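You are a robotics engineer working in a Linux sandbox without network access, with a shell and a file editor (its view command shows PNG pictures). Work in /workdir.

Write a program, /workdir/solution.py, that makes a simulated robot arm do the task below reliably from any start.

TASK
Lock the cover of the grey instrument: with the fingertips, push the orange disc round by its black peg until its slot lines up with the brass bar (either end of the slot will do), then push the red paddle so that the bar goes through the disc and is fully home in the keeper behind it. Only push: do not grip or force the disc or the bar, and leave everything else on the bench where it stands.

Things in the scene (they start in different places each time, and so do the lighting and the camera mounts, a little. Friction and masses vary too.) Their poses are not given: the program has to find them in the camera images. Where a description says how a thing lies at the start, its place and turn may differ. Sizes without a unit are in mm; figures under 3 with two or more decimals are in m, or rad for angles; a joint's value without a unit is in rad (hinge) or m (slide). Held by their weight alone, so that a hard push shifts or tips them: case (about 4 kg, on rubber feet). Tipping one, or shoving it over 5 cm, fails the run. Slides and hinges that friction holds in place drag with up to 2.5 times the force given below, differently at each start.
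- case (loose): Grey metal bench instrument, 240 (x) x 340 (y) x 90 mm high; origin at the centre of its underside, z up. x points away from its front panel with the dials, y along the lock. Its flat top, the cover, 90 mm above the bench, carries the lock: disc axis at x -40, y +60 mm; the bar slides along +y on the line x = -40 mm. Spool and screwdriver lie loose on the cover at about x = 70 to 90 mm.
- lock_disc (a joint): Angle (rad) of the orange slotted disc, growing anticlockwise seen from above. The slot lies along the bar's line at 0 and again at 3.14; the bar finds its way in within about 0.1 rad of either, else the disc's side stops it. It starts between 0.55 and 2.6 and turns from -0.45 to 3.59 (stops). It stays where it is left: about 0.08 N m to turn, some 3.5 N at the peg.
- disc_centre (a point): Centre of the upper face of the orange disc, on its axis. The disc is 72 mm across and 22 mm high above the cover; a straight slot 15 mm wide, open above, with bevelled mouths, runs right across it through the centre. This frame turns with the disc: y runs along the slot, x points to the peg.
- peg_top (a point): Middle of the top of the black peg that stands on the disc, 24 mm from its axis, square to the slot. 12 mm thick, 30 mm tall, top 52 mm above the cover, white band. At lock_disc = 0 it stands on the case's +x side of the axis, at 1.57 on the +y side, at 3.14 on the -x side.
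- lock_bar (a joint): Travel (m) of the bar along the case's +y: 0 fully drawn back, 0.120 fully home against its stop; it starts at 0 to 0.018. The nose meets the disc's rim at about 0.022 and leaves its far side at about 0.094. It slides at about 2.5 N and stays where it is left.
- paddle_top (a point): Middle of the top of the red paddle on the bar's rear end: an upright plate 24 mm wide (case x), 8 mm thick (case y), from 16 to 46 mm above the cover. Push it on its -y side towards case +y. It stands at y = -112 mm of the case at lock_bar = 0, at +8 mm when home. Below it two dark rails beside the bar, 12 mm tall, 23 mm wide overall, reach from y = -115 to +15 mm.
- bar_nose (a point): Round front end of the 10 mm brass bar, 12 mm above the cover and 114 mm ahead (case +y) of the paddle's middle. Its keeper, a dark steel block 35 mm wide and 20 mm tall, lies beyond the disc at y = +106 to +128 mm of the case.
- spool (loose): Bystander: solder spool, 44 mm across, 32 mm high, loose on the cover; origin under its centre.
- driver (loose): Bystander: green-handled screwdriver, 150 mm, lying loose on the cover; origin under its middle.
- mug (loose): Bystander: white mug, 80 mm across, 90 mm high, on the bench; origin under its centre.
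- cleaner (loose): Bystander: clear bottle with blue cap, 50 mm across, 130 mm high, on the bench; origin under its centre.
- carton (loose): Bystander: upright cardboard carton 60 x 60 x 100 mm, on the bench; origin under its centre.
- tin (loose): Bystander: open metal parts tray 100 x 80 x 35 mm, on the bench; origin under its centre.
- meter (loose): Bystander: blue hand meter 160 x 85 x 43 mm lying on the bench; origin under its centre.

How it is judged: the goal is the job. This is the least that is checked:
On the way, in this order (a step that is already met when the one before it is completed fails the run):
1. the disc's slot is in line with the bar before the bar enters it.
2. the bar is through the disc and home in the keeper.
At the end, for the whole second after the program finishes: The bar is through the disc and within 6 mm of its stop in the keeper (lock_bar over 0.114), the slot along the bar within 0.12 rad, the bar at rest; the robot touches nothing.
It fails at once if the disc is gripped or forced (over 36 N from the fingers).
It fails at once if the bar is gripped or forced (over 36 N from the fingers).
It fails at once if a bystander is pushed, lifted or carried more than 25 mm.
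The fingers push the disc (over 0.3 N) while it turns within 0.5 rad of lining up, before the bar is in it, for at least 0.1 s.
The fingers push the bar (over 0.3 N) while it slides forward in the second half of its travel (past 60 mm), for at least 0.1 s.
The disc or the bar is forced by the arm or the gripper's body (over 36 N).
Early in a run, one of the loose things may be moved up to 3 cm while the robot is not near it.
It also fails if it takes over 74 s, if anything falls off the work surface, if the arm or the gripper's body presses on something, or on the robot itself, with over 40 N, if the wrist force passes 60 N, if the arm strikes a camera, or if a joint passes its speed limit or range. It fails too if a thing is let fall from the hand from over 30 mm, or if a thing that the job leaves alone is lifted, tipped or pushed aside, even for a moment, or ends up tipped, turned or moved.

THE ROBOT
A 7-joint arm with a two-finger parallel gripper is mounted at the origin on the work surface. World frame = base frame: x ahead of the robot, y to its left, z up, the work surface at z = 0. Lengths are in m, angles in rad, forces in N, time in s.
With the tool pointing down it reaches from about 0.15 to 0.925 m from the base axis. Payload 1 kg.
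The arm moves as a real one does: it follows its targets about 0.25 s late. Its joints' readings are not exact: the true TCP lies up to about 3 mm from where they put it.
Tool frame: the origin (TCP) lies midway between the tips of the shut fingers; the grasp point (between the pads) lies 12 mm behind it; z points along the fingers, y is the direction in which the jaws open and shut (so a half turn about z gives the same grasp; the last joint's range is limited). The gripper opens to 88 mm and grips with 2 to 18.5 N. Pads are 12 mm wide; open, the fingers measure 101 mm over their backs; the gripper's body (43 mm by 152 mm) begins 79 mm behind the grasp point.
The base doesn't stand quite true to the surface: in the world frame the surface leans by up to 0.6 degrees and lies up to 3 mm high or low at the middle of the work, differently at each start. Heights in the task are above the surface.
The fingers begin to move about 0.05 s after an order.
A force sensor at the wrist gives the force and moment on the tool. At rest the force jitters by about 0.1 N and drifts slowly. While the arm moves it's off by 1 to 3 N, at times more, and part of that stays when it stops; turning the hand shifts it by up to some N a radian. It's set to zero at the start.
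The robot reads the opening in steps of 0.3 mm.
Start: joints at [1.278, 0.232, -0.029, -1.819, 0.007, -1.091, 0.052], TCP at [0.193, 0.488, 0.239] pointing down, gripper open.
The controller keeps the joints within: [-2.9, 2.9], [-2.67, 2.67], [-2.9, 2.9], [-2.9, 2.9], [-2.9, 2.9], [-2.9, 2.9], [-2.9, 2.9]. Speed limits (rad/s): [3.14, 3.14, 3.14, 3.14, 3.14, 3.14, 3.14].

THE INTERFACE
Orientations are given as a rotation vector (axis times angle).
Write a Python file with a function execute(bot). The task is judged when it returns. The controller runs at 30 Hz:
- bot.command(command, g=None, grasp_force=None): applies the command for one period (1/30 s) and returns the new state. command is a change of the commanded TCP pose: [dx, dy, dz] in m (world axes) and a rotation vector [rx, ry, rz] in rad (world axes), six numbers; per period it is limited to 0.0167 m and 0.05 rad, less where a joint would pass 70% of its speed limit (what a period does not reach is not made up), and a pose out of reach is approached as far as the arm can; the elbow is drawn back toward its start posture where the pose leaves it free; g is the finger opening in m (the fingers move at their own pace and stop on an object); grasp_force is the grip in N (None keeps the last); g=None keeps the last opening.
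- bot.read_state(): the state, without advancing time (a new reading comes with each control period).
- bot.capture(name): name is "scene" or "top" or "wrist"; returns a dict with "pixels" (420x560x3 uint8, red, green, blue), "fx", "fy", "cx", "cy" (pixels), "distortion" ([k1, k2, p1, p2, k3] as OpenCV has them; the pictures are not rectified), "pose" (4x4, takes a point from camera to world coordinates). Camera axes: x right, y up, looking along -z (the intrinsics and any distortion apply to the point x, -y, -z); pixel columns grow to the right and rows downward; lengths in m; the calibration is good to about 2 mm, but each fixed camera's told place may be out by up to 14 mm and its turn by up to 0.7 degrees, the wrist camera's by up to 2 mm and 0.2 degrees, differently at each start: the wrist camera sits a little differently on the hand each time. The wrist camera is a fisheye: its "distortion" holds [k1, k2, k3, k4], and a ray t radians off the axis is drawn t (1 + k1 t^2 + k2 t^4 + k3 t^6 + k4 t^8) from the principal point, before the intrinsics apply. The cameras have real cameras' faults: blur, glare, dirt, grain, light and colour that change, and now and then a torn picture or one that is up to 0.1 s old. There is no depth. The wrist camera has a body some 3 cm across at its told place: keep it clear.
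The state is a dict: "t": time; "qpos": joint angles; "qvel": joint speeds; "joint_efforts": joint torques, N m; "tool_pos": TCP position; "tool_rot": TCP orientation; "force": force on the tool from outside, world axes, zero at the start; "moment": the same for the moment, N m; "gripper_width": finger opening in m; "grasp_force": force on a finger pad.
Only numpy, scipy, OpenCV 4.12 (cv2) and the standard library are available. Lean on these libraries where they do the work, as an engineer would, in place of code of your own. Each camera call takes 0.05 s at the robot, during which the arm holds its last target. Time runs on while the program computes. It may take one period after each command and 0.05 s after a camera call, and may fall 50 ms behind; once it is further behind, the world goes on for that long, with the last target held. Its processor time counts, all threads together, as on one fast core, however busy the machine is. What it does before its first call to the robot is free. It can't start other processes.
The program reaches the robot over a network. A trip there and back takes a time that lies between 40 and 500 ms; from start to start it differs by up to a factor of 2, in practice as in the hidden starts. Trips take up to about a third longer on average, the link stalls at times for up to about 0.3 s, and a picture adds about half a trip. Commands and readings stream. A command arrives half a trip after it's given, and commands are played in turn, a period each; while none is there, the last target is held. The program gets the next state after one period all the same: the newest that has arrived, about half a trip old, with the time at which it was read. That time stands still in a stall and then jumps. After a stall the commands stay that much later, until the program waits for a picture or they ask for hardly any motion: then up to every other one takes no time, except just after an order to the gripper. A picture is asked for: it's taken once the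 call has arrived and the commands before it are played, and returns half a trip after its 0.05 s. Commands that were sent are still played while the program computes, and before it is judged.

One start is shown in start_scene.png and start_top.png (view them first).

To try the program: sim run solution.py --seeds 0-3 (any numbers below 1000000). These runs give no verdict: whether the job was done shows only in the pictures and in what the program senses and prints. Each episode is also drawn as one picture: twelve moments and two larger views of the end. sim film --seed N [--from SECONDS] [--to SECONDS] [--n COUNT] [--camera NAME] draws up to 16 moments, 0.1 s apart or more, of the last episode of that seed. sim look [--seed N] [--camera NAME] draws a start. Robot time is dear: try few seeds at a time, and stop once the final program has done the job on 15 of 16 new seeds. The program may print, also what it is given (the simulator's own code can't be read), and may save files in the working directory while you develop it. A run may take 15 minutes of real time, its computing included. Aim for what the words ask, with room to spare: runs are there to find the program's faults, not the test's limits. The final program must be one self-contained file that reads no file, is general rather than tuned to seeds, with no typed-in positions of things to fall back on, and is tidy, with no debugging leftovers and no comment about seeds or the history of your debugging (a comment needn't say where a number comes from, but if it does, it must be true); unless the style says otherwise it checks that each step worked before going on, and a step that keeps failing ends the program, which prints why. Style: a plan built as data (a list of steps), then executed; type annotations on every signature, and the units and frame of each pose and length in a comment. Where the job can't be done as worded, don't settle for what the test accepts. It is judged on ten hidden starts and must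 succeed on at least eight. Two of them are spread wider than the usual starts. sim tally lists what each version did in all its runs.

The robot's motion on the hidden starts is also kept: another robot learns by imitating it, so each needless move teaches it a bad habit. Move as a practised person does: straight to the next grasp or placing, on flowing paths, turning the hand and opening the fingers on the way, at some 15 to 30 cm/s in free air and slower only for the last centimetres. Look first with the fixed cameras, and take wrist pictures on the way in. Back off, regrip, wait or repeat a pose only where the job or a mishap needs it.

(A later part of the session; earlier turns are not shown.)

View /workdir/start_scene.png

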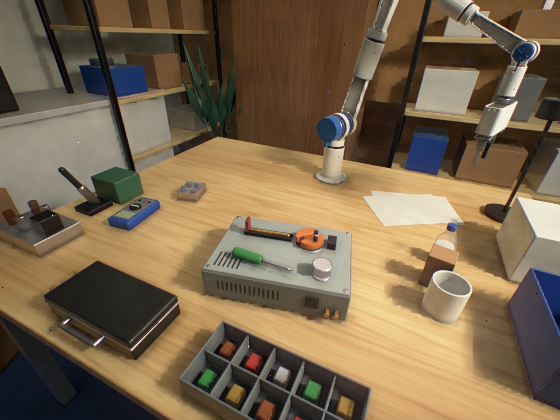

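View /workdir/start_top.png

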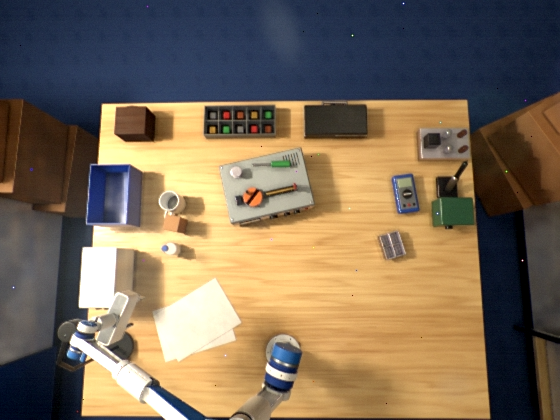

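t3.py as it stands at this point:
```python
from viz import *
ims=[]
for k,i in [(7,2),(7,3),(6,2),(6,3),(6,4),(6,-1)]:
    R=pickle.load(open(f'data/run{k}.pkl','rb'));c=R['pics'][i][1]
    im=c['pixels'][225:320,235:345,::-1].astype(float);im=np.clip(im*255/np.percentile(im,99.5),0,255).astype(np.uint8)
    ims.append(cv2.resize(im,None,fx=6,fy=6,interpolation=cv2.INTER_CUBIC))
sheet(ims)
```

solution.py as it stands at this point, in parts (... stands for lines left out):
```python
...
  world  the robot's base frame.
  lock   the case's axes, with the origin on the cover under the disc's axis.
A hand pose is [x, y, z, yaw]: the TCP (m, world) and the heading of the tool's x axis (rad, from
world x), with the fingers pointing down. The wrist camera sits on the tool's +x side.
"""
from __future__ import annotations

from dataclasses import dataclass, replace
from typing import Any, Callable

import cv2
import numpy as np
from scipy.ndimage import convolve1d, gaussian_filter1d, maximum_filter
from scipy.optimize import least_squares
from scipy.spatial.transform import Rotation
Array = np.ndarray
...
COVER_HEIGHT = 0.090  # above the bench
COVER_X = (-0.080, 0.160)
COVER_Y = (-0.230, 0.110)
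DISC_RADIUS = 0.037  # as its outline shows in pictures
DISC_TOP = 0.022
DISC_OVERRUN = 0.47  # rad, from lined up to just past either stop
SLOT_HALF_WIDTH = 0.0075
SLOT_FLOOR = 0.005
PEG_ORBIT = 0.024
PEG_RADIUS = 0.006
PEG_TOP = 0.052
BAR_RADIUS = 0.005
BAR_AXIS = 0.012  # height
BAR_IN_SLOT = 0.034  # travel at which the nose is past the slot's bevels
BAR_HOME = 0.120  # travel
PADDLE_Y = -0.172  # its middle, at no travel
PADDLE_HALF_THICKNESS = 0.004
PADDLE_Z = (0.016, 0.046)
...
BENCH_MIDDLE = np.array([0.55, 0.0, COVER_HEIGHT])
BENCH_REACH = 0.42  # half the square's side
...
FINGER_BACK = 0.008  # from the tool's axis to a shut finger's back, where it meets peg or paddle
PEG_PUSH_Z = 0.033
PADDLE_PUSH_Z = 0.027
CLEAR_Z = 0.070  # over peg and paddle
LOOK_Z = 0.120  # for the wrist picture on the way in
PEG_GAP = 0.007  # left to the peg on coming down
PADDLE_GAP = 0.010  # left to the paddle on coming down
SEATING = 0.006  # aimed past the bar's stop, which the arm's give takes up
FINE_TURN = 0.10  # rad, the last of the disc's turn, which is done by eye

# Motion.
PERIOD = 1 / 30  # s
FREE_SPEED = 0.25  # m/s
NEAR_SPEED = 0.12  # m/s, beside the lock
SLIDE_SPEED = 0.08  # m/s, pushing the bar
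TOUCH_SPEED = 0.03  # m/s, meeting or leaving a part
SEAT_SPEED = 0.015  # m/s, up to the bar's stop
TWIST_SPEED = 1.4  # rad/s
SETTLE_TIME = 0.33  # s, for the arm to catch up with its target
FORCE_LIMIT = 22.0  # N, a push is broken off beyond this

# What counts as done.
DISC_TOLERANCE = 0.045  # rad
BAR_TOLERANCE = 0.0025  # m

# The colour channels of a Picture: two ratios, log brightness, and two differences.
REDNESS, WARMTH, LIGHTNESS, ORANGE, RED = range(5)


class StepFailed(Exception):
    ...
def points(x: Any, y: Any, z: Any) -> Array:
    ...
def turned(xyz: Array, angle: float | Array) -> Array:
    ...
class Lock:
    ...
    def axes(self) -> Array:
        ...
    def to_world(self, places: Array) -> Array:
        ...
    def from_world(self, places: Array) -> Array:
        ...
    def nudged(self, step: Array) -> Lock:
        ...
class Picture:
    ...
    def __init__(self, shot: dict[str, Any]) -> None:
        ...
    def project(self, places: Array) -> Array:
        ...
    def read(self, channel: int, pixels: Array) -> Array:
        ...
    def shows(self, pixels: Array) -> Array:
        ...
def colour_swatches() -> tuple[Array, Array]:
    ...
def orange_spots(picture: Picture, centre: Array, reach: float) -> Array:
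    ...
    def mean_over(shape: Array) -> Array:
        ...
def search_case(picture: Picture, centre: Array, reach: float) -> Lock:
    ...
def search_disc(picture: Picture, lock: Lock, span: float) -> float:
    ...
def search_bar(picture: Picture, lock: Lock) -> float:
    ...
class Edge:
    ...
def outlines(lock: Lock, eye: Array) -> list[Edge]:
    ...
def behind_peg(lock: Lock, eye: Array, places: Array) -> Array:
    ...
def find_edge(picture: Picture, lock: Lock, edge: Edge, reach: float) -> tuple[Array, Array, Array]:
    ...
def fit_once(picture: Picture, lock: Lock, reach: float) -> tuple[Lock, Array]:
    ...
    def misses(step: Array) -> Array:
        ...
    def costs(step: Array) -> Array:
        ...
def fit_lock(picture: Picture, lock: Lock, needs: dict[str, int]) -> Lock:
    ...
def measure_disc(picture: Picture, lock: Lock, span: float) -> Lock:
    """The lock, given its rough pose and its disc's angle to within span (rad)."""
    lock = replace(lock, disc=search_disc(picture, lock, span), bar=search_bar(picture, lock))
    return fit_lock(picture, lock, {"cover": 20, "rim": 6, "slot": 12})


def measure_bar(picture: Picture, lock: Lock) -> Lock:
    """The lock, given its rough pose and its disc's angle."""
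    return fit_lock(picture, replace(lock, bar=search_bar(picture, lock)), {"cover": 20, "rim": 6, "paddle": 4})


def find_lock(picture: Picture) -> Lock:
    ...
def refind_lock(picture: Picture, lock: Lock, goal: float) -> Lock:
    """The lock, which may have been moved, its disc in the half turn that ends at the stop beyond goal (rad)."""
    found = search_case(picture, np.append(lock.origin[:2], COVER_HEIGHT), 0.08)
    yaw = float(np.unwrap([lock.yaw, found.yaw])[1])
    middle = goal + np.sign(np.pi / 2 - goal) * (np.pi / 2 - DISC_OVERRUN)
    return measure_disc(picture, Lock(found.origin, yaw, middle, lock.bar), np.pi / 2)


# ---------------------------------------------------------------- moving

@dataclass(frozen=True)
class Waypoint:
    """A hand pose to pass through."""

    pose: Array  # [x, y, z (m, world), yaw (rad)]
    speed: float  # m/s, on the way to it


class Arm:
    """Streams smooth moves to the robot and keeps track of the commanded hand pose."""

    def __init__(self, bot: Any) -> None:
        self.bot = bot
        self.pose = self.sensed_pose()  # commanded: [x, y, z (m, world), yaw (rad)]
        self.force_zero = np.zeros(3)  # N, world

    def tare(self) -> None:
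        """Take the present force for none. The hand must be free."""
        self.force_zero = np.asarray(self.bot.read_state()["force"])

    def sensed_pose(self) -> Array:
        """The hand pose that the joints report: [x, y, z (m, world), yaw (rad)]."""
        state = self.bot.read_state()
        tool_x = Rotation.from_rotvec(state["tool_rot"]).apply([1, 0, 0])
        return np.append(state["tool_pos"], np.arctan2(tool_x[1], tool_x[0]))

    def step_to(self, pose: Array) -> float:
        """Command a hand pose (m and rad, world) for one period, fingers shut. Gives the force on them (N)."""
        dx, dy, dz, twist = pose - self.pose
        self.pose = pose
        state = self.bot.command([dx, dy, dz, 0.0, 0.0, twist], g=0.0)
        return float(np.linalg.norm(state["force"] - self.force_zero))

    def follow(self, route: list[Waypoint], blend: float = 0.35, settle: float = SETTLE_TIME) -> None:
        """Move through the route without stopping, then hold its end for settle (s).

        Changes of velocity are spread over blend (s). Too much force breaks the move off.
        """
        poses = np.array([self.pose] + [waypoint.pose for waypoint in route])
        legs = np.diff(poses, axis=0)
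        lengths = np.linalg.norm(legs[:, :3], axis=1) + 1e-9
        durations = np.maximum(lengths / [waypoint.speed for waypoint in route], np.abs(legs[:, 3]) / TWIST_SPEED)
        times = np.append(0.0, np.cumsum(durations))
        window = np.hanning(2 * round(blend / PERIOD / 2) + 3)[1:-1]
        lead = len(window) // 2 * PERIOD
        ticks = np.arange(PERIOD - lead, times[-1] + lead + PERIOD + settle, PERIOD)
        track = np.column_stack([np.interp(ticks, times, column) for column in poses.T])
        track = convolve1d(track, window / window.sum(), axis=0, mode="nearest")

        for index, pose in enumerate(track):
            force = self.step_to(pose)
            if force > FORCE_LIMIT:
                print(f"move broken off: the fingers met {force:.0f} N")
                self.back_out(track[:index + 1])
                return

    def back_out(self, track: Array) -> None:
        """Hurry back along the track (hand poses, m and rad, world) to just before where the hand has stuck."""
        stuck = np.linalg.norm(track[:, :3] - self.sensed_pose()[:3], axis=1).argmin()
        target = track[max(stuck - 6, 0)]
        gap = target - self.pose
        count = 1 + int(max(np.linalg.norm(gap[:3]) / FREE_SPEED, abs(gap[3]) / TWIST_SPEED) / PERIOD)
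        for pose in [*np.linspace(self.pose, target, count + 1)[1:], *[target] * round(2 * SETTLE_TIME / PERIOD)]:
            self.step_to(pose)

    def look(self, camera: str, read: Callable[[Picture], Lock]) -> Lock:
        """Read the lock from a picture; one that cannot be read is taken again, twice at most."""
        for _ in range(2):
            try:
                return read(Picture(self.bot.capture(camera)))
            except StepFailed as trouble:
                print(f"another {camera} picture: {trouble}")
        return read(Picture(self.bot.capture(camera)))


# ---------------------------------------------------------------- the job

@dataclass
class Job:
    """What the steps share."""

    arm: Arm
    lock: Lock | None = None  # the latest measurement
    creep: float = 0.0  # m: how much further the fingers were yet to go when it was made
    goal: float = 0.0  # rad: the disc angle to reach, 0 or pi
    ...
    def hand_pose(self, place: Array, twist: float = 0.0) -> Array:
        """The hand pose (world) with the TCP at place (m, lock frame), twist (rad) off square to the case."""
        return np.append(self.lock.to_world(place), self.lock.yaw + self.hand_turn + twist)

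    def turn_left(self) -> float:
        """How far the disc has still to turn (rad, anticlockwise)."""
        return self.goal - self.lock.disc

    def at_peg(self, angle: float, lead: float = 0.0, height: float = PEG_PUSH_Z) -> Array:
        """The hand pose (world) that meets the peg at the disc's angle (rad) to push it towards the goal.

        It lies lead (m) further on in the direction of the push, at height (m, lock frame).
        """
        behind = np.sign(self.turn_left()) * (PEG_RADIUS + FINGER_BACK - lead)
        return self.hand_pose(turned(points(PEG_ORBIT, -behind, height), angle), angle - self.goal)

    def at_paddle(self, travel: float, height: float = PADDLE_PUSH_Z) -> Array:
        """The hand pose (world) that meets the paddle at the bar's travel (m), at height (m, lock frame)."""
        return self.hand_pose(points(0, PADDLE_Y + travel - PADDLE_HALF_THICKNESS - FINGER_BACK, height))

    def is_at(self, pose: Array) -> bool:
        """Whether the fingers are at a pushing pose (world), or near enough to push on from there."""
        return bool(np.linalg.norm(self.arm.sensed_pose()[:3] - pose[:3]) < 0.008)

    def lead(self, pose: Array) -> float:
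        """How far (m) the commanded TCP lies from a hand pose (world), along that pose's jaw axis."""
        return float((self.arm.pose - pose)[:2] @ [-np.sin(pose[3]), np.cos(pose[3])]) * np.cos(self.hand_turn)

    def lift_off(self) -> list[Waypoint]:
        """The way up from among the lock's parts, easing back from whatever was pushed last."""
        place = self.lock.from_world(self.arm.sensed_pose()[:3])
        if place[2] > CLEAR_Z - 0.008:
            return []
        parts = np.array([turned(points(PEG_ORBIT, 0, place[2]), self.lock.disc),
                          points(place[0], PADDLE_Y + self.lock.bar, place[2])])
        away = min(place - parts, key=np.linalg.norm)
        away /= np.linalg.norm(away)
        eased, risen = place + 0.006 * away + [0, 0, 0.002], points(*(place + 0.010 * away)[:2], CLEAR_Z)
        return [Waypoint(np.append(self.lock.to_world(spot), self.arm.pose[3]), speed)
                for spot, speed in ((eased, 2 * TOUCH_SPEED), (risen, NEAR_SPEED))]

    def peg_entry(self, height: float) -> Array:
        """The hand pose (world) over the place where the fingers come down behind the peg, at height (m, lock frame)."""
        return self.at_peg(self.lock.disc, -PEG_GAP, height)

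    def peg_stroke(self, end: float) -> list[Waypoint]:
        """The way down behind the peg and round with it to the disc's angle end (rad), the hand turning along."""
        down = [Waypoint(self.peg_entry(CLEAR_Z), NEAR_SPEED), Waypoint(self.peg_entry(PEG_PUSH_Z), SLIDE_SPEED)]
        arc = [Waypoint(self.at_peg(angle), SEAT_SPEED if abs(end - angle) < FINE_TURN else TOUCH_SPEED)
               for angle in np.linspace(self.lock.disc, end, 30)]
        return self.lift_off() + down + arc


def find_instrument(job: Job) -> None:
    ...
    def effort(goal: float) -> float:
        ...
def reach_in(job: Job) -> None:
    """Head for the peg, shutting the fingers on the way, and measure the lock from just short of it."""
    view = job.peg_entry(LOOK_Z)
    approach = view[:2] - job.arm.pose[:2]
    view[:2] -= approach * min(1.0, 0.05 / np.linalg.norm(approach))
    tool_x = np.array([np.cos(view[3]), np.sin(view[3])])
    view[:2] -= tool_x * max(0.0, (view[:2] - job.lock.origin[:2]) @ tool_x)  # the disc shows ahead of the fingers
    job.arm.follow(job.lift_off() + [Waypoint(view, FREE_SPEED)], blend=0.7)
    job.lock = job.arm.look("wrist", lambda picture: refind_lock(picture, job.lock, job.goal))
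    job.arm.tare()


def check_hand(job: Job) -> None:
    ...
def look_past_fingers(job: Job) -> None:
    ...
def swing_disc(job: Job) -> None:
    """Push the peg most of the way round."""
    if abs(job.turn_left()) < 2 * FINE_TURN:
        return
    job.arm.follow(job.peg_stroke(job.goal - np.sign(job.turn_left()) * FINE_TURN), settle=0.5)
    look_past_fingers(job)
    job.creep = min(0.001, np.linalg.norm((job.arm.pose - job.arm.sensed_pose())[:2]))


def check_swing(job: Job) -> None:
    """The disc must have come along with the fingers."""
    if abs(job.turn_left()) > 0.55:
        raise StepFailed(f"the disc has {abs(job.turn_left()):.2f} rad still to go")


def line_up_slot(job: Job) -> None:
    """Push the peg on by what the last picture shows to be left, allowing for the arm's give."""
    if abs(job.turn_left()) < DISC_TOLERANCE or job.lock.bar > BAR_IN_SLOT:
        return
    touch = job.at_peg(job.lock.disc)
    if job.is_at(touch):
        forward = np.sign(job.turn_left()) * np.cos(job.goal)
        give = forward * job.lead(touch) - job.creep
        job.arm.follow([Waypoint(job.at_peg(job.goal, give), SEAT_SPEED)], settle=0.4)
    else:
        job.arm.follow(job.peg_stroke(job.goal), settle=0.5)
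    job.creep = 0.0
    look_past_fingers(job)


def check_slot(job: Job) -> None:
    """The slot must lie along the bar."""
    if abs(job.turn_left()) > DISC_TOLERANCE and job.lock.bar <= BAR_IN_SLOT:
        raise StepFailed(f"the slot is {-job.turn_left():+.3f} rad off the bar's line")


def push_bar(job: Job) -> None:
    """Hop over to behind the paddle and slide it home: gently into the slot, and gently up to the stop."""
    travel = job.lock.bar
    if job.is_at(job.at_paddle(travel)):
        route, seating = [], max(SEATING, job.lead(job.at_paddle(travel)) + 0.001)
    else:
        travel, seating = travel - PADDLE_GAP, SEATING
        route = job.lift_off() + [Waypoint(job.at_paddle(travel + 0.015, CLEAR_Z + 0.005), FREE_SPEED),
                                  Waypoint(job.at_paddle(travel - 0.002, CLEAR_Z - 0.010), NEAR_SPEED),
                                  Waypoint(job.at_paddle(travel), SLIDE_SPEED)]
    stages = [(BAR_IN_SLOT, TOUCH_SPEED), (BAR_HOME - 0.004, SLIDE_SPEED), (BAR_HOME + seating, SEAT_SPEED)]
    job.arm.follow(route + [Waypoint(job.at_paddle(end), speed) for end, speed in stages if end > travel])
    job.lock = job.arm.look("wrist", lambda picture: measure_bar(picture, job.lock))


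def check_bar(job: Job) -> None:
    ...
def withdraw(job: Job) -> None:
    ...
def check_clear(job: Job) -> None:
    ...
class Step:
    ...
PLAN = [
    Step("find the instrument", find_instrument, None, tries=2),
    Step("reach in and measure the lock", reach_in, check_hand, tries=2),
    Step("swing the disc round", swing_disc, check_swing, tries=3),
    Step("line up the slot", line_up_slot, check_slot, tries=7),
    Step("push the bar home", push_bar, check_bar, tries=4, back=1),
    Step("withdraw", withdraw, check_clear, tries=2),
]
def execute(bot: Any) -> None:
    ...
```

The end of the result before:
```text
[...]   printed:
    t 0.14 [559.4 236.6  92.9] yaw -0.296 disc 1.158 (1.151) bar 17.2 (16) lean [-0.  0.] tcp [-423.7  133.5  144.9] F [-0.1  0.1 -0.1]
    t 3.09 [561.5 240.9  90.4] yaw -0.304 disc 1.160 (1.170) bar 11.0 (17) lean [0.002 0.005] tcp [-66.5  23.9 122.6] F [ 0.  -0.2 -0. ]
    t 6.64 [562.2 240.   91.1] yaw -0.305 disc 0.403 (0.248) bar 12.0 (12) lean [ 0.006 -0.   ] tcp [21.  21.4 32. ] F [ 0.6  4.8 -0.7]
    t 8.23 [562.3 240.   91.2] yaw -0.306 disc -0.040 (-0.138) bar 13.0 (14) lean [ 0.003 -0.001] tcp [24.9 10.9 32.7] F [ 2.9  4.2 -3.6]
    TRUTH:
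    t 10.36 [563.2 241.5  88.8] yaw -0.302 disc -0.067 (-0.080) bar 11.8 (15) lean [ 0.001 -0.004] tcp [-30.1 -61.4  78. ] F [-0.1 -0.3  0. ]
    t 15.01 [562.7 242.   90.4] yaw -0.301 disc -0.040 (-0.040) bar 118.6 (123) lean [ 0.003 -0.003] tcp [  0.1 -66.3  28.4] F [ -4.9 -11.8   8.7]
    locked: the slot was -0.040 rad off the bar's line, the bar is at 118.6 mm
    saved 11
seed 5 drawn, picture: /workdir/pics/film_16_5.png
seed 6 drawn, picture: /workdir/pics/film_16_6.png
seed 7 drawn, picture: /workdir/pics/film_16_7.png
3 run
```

```bash
cd /workdir; python3 -c "import matplotlib; print(matplotlib.__version__)"; cat > p2.py <<'E'
import pickle,sys,numpy as np,cv2,solution as S
from scipy.spatial.transform import Rotation as Ro
ims=[]
for k in map(int,sys.argv[1:]):
    R=pickle.load(open(f'data/run{k}.pkl','rb'));l=S.Lock(**R['fits'][2][2]);goal=0 if l.disc<1.5 else np.pi
    C=np.array(R['pics'][0][2]['tool_pos'])+np.cumsum([c[:3] for c,_ in R['cmd']],0)
    t=np.array([s['t'] for _,s in R['cmd']]);P=np.array([s['tool_pos'] for _,s in R['cmd']]);F=np.array([s['force'] for _,s in R['cmd']])-R['pics'][1][2]['force']
    C=l.from_world(C)*1e3;P=l.from_world(P)*1e3;F=F@l.axes()
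    t0=R['pics'][2][2]['t']-2.0
    im=np.full((460,800,3),255,np.uint8)
    def pl(y,col,th=1):
        cv2.polylines(im,[np.c_[(t-t0)*130,340-np.clip(y,-20,30)*16].astype(np.int32)],False,col,th,cv2.LINE_AA)
    for v in range(-6,22,2): cv2.line(im,(0,340-v*16),(800,340-v*16),(0,0,0) if v==0 else (225,225,225));cv2.putText(im,str(v),(0,340-v*16),0,.4,(0,0,0))
    def arc(X): return (np.arctan2(X[:,1],X[:,0]*np.cos(goal))-np.arcsin(np.clip(14/np.hypot(X[:,0],X[:,1]),0,1)))*24
    pl(arc(C),(255,0,0),2);pl(arc(P),(0,0,255),2);pl(F[:,1],(0,160,0));pl(F[:,0],(200,160,0));pl(F[:,2],(200,0,200));pl(P[:,2]-C[:,2],(100,100,100));pl(np.hypot(*P[:,:2].T)-np.hypot(*C[:,:2].T),(0,140,255))
    for i,_,o in R['fits']:
        cv2.circle(im,(int((R['pics'][i][2]['t']-t0)*130),int(340-16*24*(o['disc']-goal)*np.cos(goal))),5,(0,0,0),-1)
    cv2.putText(im,f'run {k} goal {goal:.1f} cmd blue, sensed red (mm left); Fy green Fx cyan Fz magenta; dz grey dr orange',(20,15),0,.45,(0,0,0));ims.append(im)
ims+=[ims[0]*0]*(len(ims)%2)
cv2.imwrite('m.png',np.vstack([np.hstack(ims[i:i+2]) for i in range(0,len(ims),2)]))
E
python3 p2.py 8 9 10 11 12 13
```

View /workdir/m.png

```text
Traceback (most recent call last):
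  File "<string>", line 1, in <module>
    import matplotlib; print(matplotlib.__version__)
    ^^^^^^^^^^^^^^^^^
ModuleNotFoundError: No module named 'matplotlib'
```

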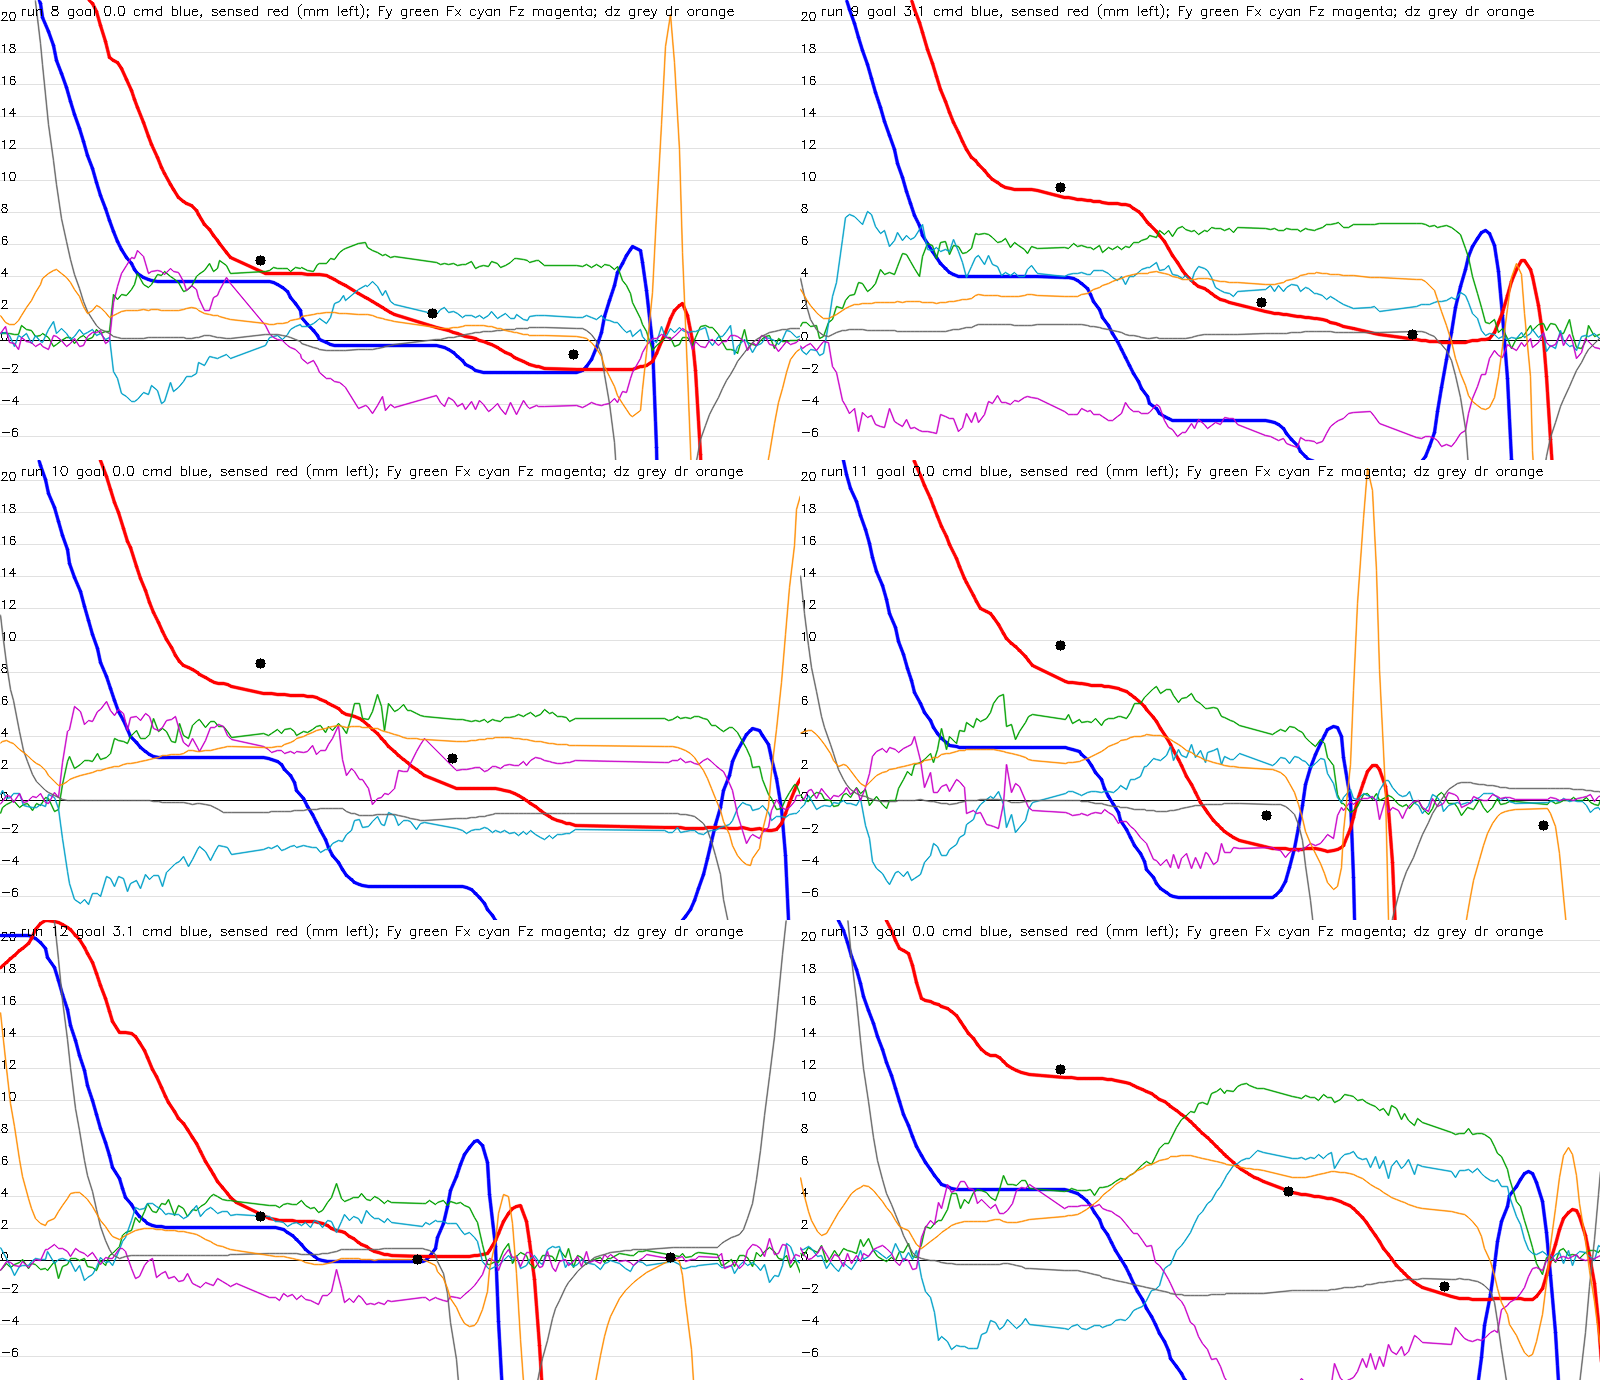

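```bash
cd /workdir; python3 - <<'E'
s=open('solution.py').read()
def rep(a,b):
    global s
    assert s.count(a)==1,(s.count(a),a)
    s=s.replace(a,b)
def between(a,b,new):
    global s
    i=s.index(a);j=s.index(b,i);s=s[:i]+new+s[j:]
rep('{"cover": 20, "rim": 6, "slot": 12}','{"cover": 20, "slot": 12}')
rep('{"cover": 20, "rim": 6, "paddle": 4}','{"cover": 20, "paddle": 4}')
rep("from dataclasses","from collections import deque\nfrom dataclasses")
rep("SEAT_SPEED = 0.015  # m/s, up to the bar's stop\n","SEAT_SPEED = 0.015  # m/s, near the end of a push\nINCH_SPEED = 0.004  # m/s, the peg's last millimetres\n")
rep('''        self.force_zero = np.zeros(3)  # N, world
''','''        self.force_zero = np.zeros(3)  # N, world
        self.delay = 0.0  # s: how long the last picture took to come, a measure of the link's delay
''')
between('    def look(self','# ---------------------------------------------------------------- the job','''    def inch(self, start: Array, shift: Array) -> Array:
        """Push until the sensed TCP has got shift (m, world) beyond start (m, world), then ease off.

        The arm gives by several millimetres under load, so the push is steered by the readings and
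        ends by taking the load away. Gives the furthest sensed TCP (m, world).
        """
        distance = np.linalg.norm(shift)
        heading = shift / distance
        recent: deque[tuple[float, float]] = deque(maxlen=6)  # (time in s, distance left in m)
        for _ in range(round(5.0 / PERIOD)):
            state = self.bot.read_state()
            left = distance - (state["tool_pos"] - start) @ heading
            fresh = not recent or state["t"] > recent[-1][0]
            if fresh:
                recent.append((state["t"], left))
            speed = (recent[0][1] - left) / max(state["t"] - recent[0][0], PERIOD)
            if left < speed * self.delay:
                break
            pace = np.clip(1.2 * left, INCH_SPEED, SEAT_SPEED) if fresh else 0.0
            if self.step_to(self.pose + np.append(heading * pace * PERIOD, 0)) > FORCE_LIMIT:
                break

        give = max(0.0, (self.pose - self.sensed_pose())[:3] @ heading)
        eased = self.pose - np.append(heading * (give + 0.002), 0)
        furthest = start
        for pose in [*np.linspace(self.pose, eased, 5)[1:], *[eased] * round(self.delay / PERIOD)]:
            self.step_to(pose)
            furthest = max(furthest, self.sensed_pose()[:3], key=heading.dot)
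        return furthest

    def picture(self, camera: str) -> Picture:
        """Take a picture, and note how long it took to come."""
        asked = self.bot.read_state()["t"]
        shot = self.bot.capture(camera)
        self.delay = self.bot.read_state()["t"] - asked
        return Picture(shot)

    def look(self, camera: str, read: Callable[[Picture], Lock]) -> Lock:
        """Read the lock from a picture; one that cannot be read is taken again, twice at most."""
        for _ in range(2):
            try:
                return read(self.picture(camera))
            except StepFailed as trouble:
                print(f"another {camera} picture: {trouble}")
        return read(self.picture(camera))


''')
rep("    creep: float = 0.0  # m: how much further the fingers were yet to go when it was made\n","    contact: Array | None = None  # m, world: the sensed TCP that brought the disc to its measured angle\n")
between('    def lead(self','    def lift_off(','')
rep('''    def at_peg(self, angle: float, lead: float = 0.0,''','''    def at_peg(self, angle: float, gap: float = 0.0,''')
rep("It lies lead (m) further on in the direction of the push, at height (m, lock frame).","It stands back from the peg by gap (m), at height (m, lock frame).")
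rep("FINGER_BACK - lead)","FINGER_BACK + gap)")
between('    def peg_entry(','    def peg_stroke(','')
rep('''        down = [Waypoint(self.peg_entry(CLEAR_Z), NEAR_SPEED), Waypoint(self.peg_entry(PEG_PUSH_Z), SLIDE_SPEED)]''','''        down = [Waypoint(self.at_peg(self.lock.disc, PEG_GAP, CLEAR_Z), NEAR_SPEED),
                Waypoint(self.at_peg(self.lock.disc, PEG_GAP), SLIDE_SPEED)]''')
rep("job.peg_entry(LOOK_Z)","job.at_peg(job.lock.disc, PEG_GAP, LOOK_Z)")
rep('''settle=0.5)
    look_past_fingers(job)
    job.creep = min(0.001, np.linalg.norm((job.arm.pose - job.arm.sensed_pose())[:2]))
''','''settle=0.45)
    look_past_fingers(job)
    job.contact = job.arm.sensed_pose()[:3]
''')
between('def line_up_slot(','def check_slot(','''def line_up_slot(job: Job) -> None:
    """Push the peg on by what the last picture shows to be left."""
    if abs(job.turn_left()) < DISC_TOLERANCE or job.lock.bar > BAR_IN_SLOT:
        return
    touch = job.at_peg(job.lock.disc)
    if not job.is_at(touch):
        job.arm.follow(job.peg_stroke(job.lock.disc))
        job.contact = touch[:3]
    now, lined_up = job.lock.to_world(turned(points(PEG_ORBIT, 0, 0), np.array([job.lock.disc, job.goal])))
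    job.contact = job.arm.inch(job.contact, lined_up - now)
    look_past_fingers(job)


''')
rep('''        route, seating = [], max(SEATING, job.lead(job.at_paddle(travel)) + 0.001)''','''        give = (job.arm.pose - job.at_paddle(travel))[:3] @ job.lock.axes()[:, 1]
        route, seating = [], max(SEATING, give + 0.002)''')
rep("SEATING = 0.006 ","SEATING = 0.0065 ")
rep("BAR_TOLERANCE = 0.0025 ","BAR_TOLERANCE = 0.0022 ")
open('solution.py','w').write(s)
E
cat solution.py tail.py truth.py > dev.py; sim run dev.py --seeds 5-5; sim run dev.py --seeds 1-3; python3 p2.py 14 15 16 17
```

View /workdir/m.png

```text
seed 5: ran (19.05 s, 0.23 s of it while the program computed)
  peaks (forces smoothed over 0.04 s; joint_speed as a share of its limit): {'wrist_N': 14.07, 'joint_speed': 0.25}
  printed:
    t 0.12 [616.8 121.7  79. ] yaw -0.251 disc 0.683 (0.651) bar 8.6 (10) lean [-0.     0.001] tcp [-501.7  249.1  158.4] F [ 0.1  0.1 -0.1]
    t 3.52 [619.6 123.4  84. ] yaw -0.243 disc 0.662 (0.710) bar 1.3 (5) lean [0.001 0.001] tcp [-43.5  49.7 114.9] F [ 0.4  0.  -0.5]
    t 6.54 [618.6 121.5  86. ] yaw -0.244 disc 0.497 (0.265) bar 3.2 (1) lean [ 0.004 -0.002] tcp [19.5 25.8 30.2] F [-3.8  4.3  3. ]
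    t 8.67 [618.8 121.6  85.9] yaw -0.244 disc 0.020 (0.014) bar 3.4 (4) lean [ 0.003 -0.002] tcp [23.7 15.5 30.8] F [ 1.4  0.5 -0.3]
    TRUTH:
    t 10.69 [620.1 122.7  83.7] yaw -0.243 disc 0.053 (0.060) bar 2.8 (5) lean [-0.    -0.002] tcp [-30.9 -61.3  77.7] F [ 0.9  0.1 -0.1]
    t 15.75 [619.5 123.3  85.4] yaw -0.244 disc 0.020 (0.020) bar 119.2 (123) lean [ 0.001 -0.001] tcp [ -1.4 -65.1  28.4] F [ -4.4 -11.    7.7]
    locked: the slot was +0.020 rad off the bar's line, the bar is at 119.2 mm
    saved 14
seed 5 drawn, picture: /workdir/pics/film_17_5.png
1 run
seed 1: ran (19.44 s, 0.34 s of it while the program computed)
  peaks (forces smoothed over 0.04 s; joint_speed as a share of its limit): {'wrist_N': 12.87, 'joint_speed': 0.3}
  printed:
    t 0.15 [583.6 177.3  71.9] yaw 0.495 disc 1.192 (1.131) bar 4.2 (9) lean [0. 0.] tcp [-195.9  459.2  166. ] F [ 0.1 -0.   0. ]
    t 3.37 [592.  154.8  86.3] yaw 0.495 disc 1.192 (1.230) bar 4.2 (4) lean [0.001 0.004] tcp [-49.6  45.2 105.9] F [0.3 0.5 0.1]
    t 6.73 [592.4 155.5  85.8] yaw 0.489 disc 0.352 (0.307) bar 3.6 (5) lean [ 0.001 -0.   ] tcp [22.3 20.5 32.5] F [-3.1  4.5  3.5]
    t 8.93 [592.3 155.4  85.7] yaw 0.489 disc -0.017 (-0.066) bar 3.8 (4) lean [ 0.002 -0.   ] tcp [22.5 12.4 33.4] F [-0.2  1.3 -0.1]
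    TRUTH:
    t 11.00 [591.5 157.9  83.6] yaw 0.494 disc -0.028 (-0.017) bar 3.3 (6) lean [-0.003 -0.002] tcp [-30.4 -62.7  77.3] F [-0.2  0.1 -0.2]
    t 16.11 [591.2 157.5  85. ] yaw 0.496 disc -0.017 (-0.017) bar 119.4 (123) lean [-0.001  0.001] tcp [ -1.4 -66.3  27.9] F [ -1.1 -11.6  -5.7]
    locked: the slot was -0.017 rad off the bar's line, the bar is at 119.4 mm
    saved 17
seed 2: ran (19.86 s, 0.26 s of it while the program computed)
  peaks (forces smoothed over 0.04 s; joint_speed as a share of its limit): {'wrist_N': 15.41, 'joint_speed': 0.3}
  printed:
    t 0.23 [580.5 108.3  92.8] yaw -0.448 disc 1.775 (1.811) bar 15.2 (14) lean [-0.  0.] tcp [-513.8  174.1  145. ] F [-0.2 -0.1 -0.1]
    t 3.73 [568.5 106.2  84.1] yaw -0.454 disc 1.788 (1.810) bar 9.1 (15) lean [-0.     0.003] tcp [-23.1  49.2 129.5] F [-0.5 -0.5  0.2]
    t 7.39 [566.9 105.6  85.3] yaw -0.454 disc 2.719 (2.724) bar 8.1 (7) lean [ 0.003 -0.005] tcp [-19.3  23.4  33.7] F [ 3.4  5.1 -2. ]
    t 9.77 [567.2 106.   85.2] yaw -0.456 disc 3.146 (3.131) bar 8.5 (9) lean [ 0.001 -0.005] tcp [-22.   13.7  32.4] F [-0.2 -0.2  0. ]
    TRUTH:
    t 11.70 [568.5 106.7  84. ] yaw -0.455 disc 3.142 (3.146) bar 9.0 (11) lean [-0.002 -0.004] tcp [-30.6 -61.4  76.7] F [-0.2 -0.4 -0.1]
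    t 16.56 [568.3 107.1  85.3] yaw -0.454 disc 3.146 (3.146) bar 119.3 (123) lean [-0.    -0.001] tcp [ -0.8 -65.   27.4] F [ -5.4 -12.1   8.7]
    locked: the slot was +0.004 rad off the bar's line, the bar is at 119.3 mm
    saved 16
seed 3: ran (19.14 s, 0.24 s of it while the program computed)
  peaks (forces smoothed over 0.04 s; joint_speed as a share of its limit): {'wrist_N': 8.3, 'joint_speed': 0.27}
  printed:
    t 0.16 [528.7  31.9  85.4] yaw 0.090 disc 0.762 (0.911) bar 6.5 (10) lean [0.    0.001] tcp [-293.6  484.2  152.1] F [-0.1  0.2  0. ]
    t 3.50 [529.   43.   84.5] yaw 0.086 disc 0.742 (0.750) bar 3.8 (8) lean [-0.001  0.002] tcp [-50.   40.4 121.1] F [-0.3 -0.4 -0.4]
    t 6.61 [529.3  41.8  85.7] yaw 0.084 disc 0.228 (0.115) bar 6.1 (4) lean [ 0.001 -0.003] tcp [23.2 18.3 31.9] F [-1.1  3.8  0.9]
    t 8.71 [529.3  42.1  85.7] yaw 0.083 disc -0.032 (-0.091) bar 5.3 (6) lean [-0.    -0.002] tcp [22.6 12.5 32.6] F [ 0.2 -0.2 -0.7]
    TRUTH:
    t 10.74 [529.9  43.1  83.4] yaw 0.086 disc -0.037 (-0.032) bar 4.2 (6) lean [-0.002 -0.005] tcp [-30.4 -60.6  78. ] F [-0.1 -0.3 -0.5]
    t 15.79 [529.4  43.4  85.1] yaw 0.086 disc -0.032 (-0.032) bar 119.3 (123) lean [-0.002 -0.004] tcp [ -1.4 -65.1  27.8] F [ 1.2 -7.6 -3.5]
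    locked: the slot was -0.032 rad off the bar's line, the bar is at 119.3 mm
    saved 15
seed 1 drawn, picture: /workdir/pics/film_20_1.png
seed 2 drawn, picture: /workdir/pics/film_20_2.png
seed 3 drawn, picture: /workdir/pics/film_20_3.png
3 run
```

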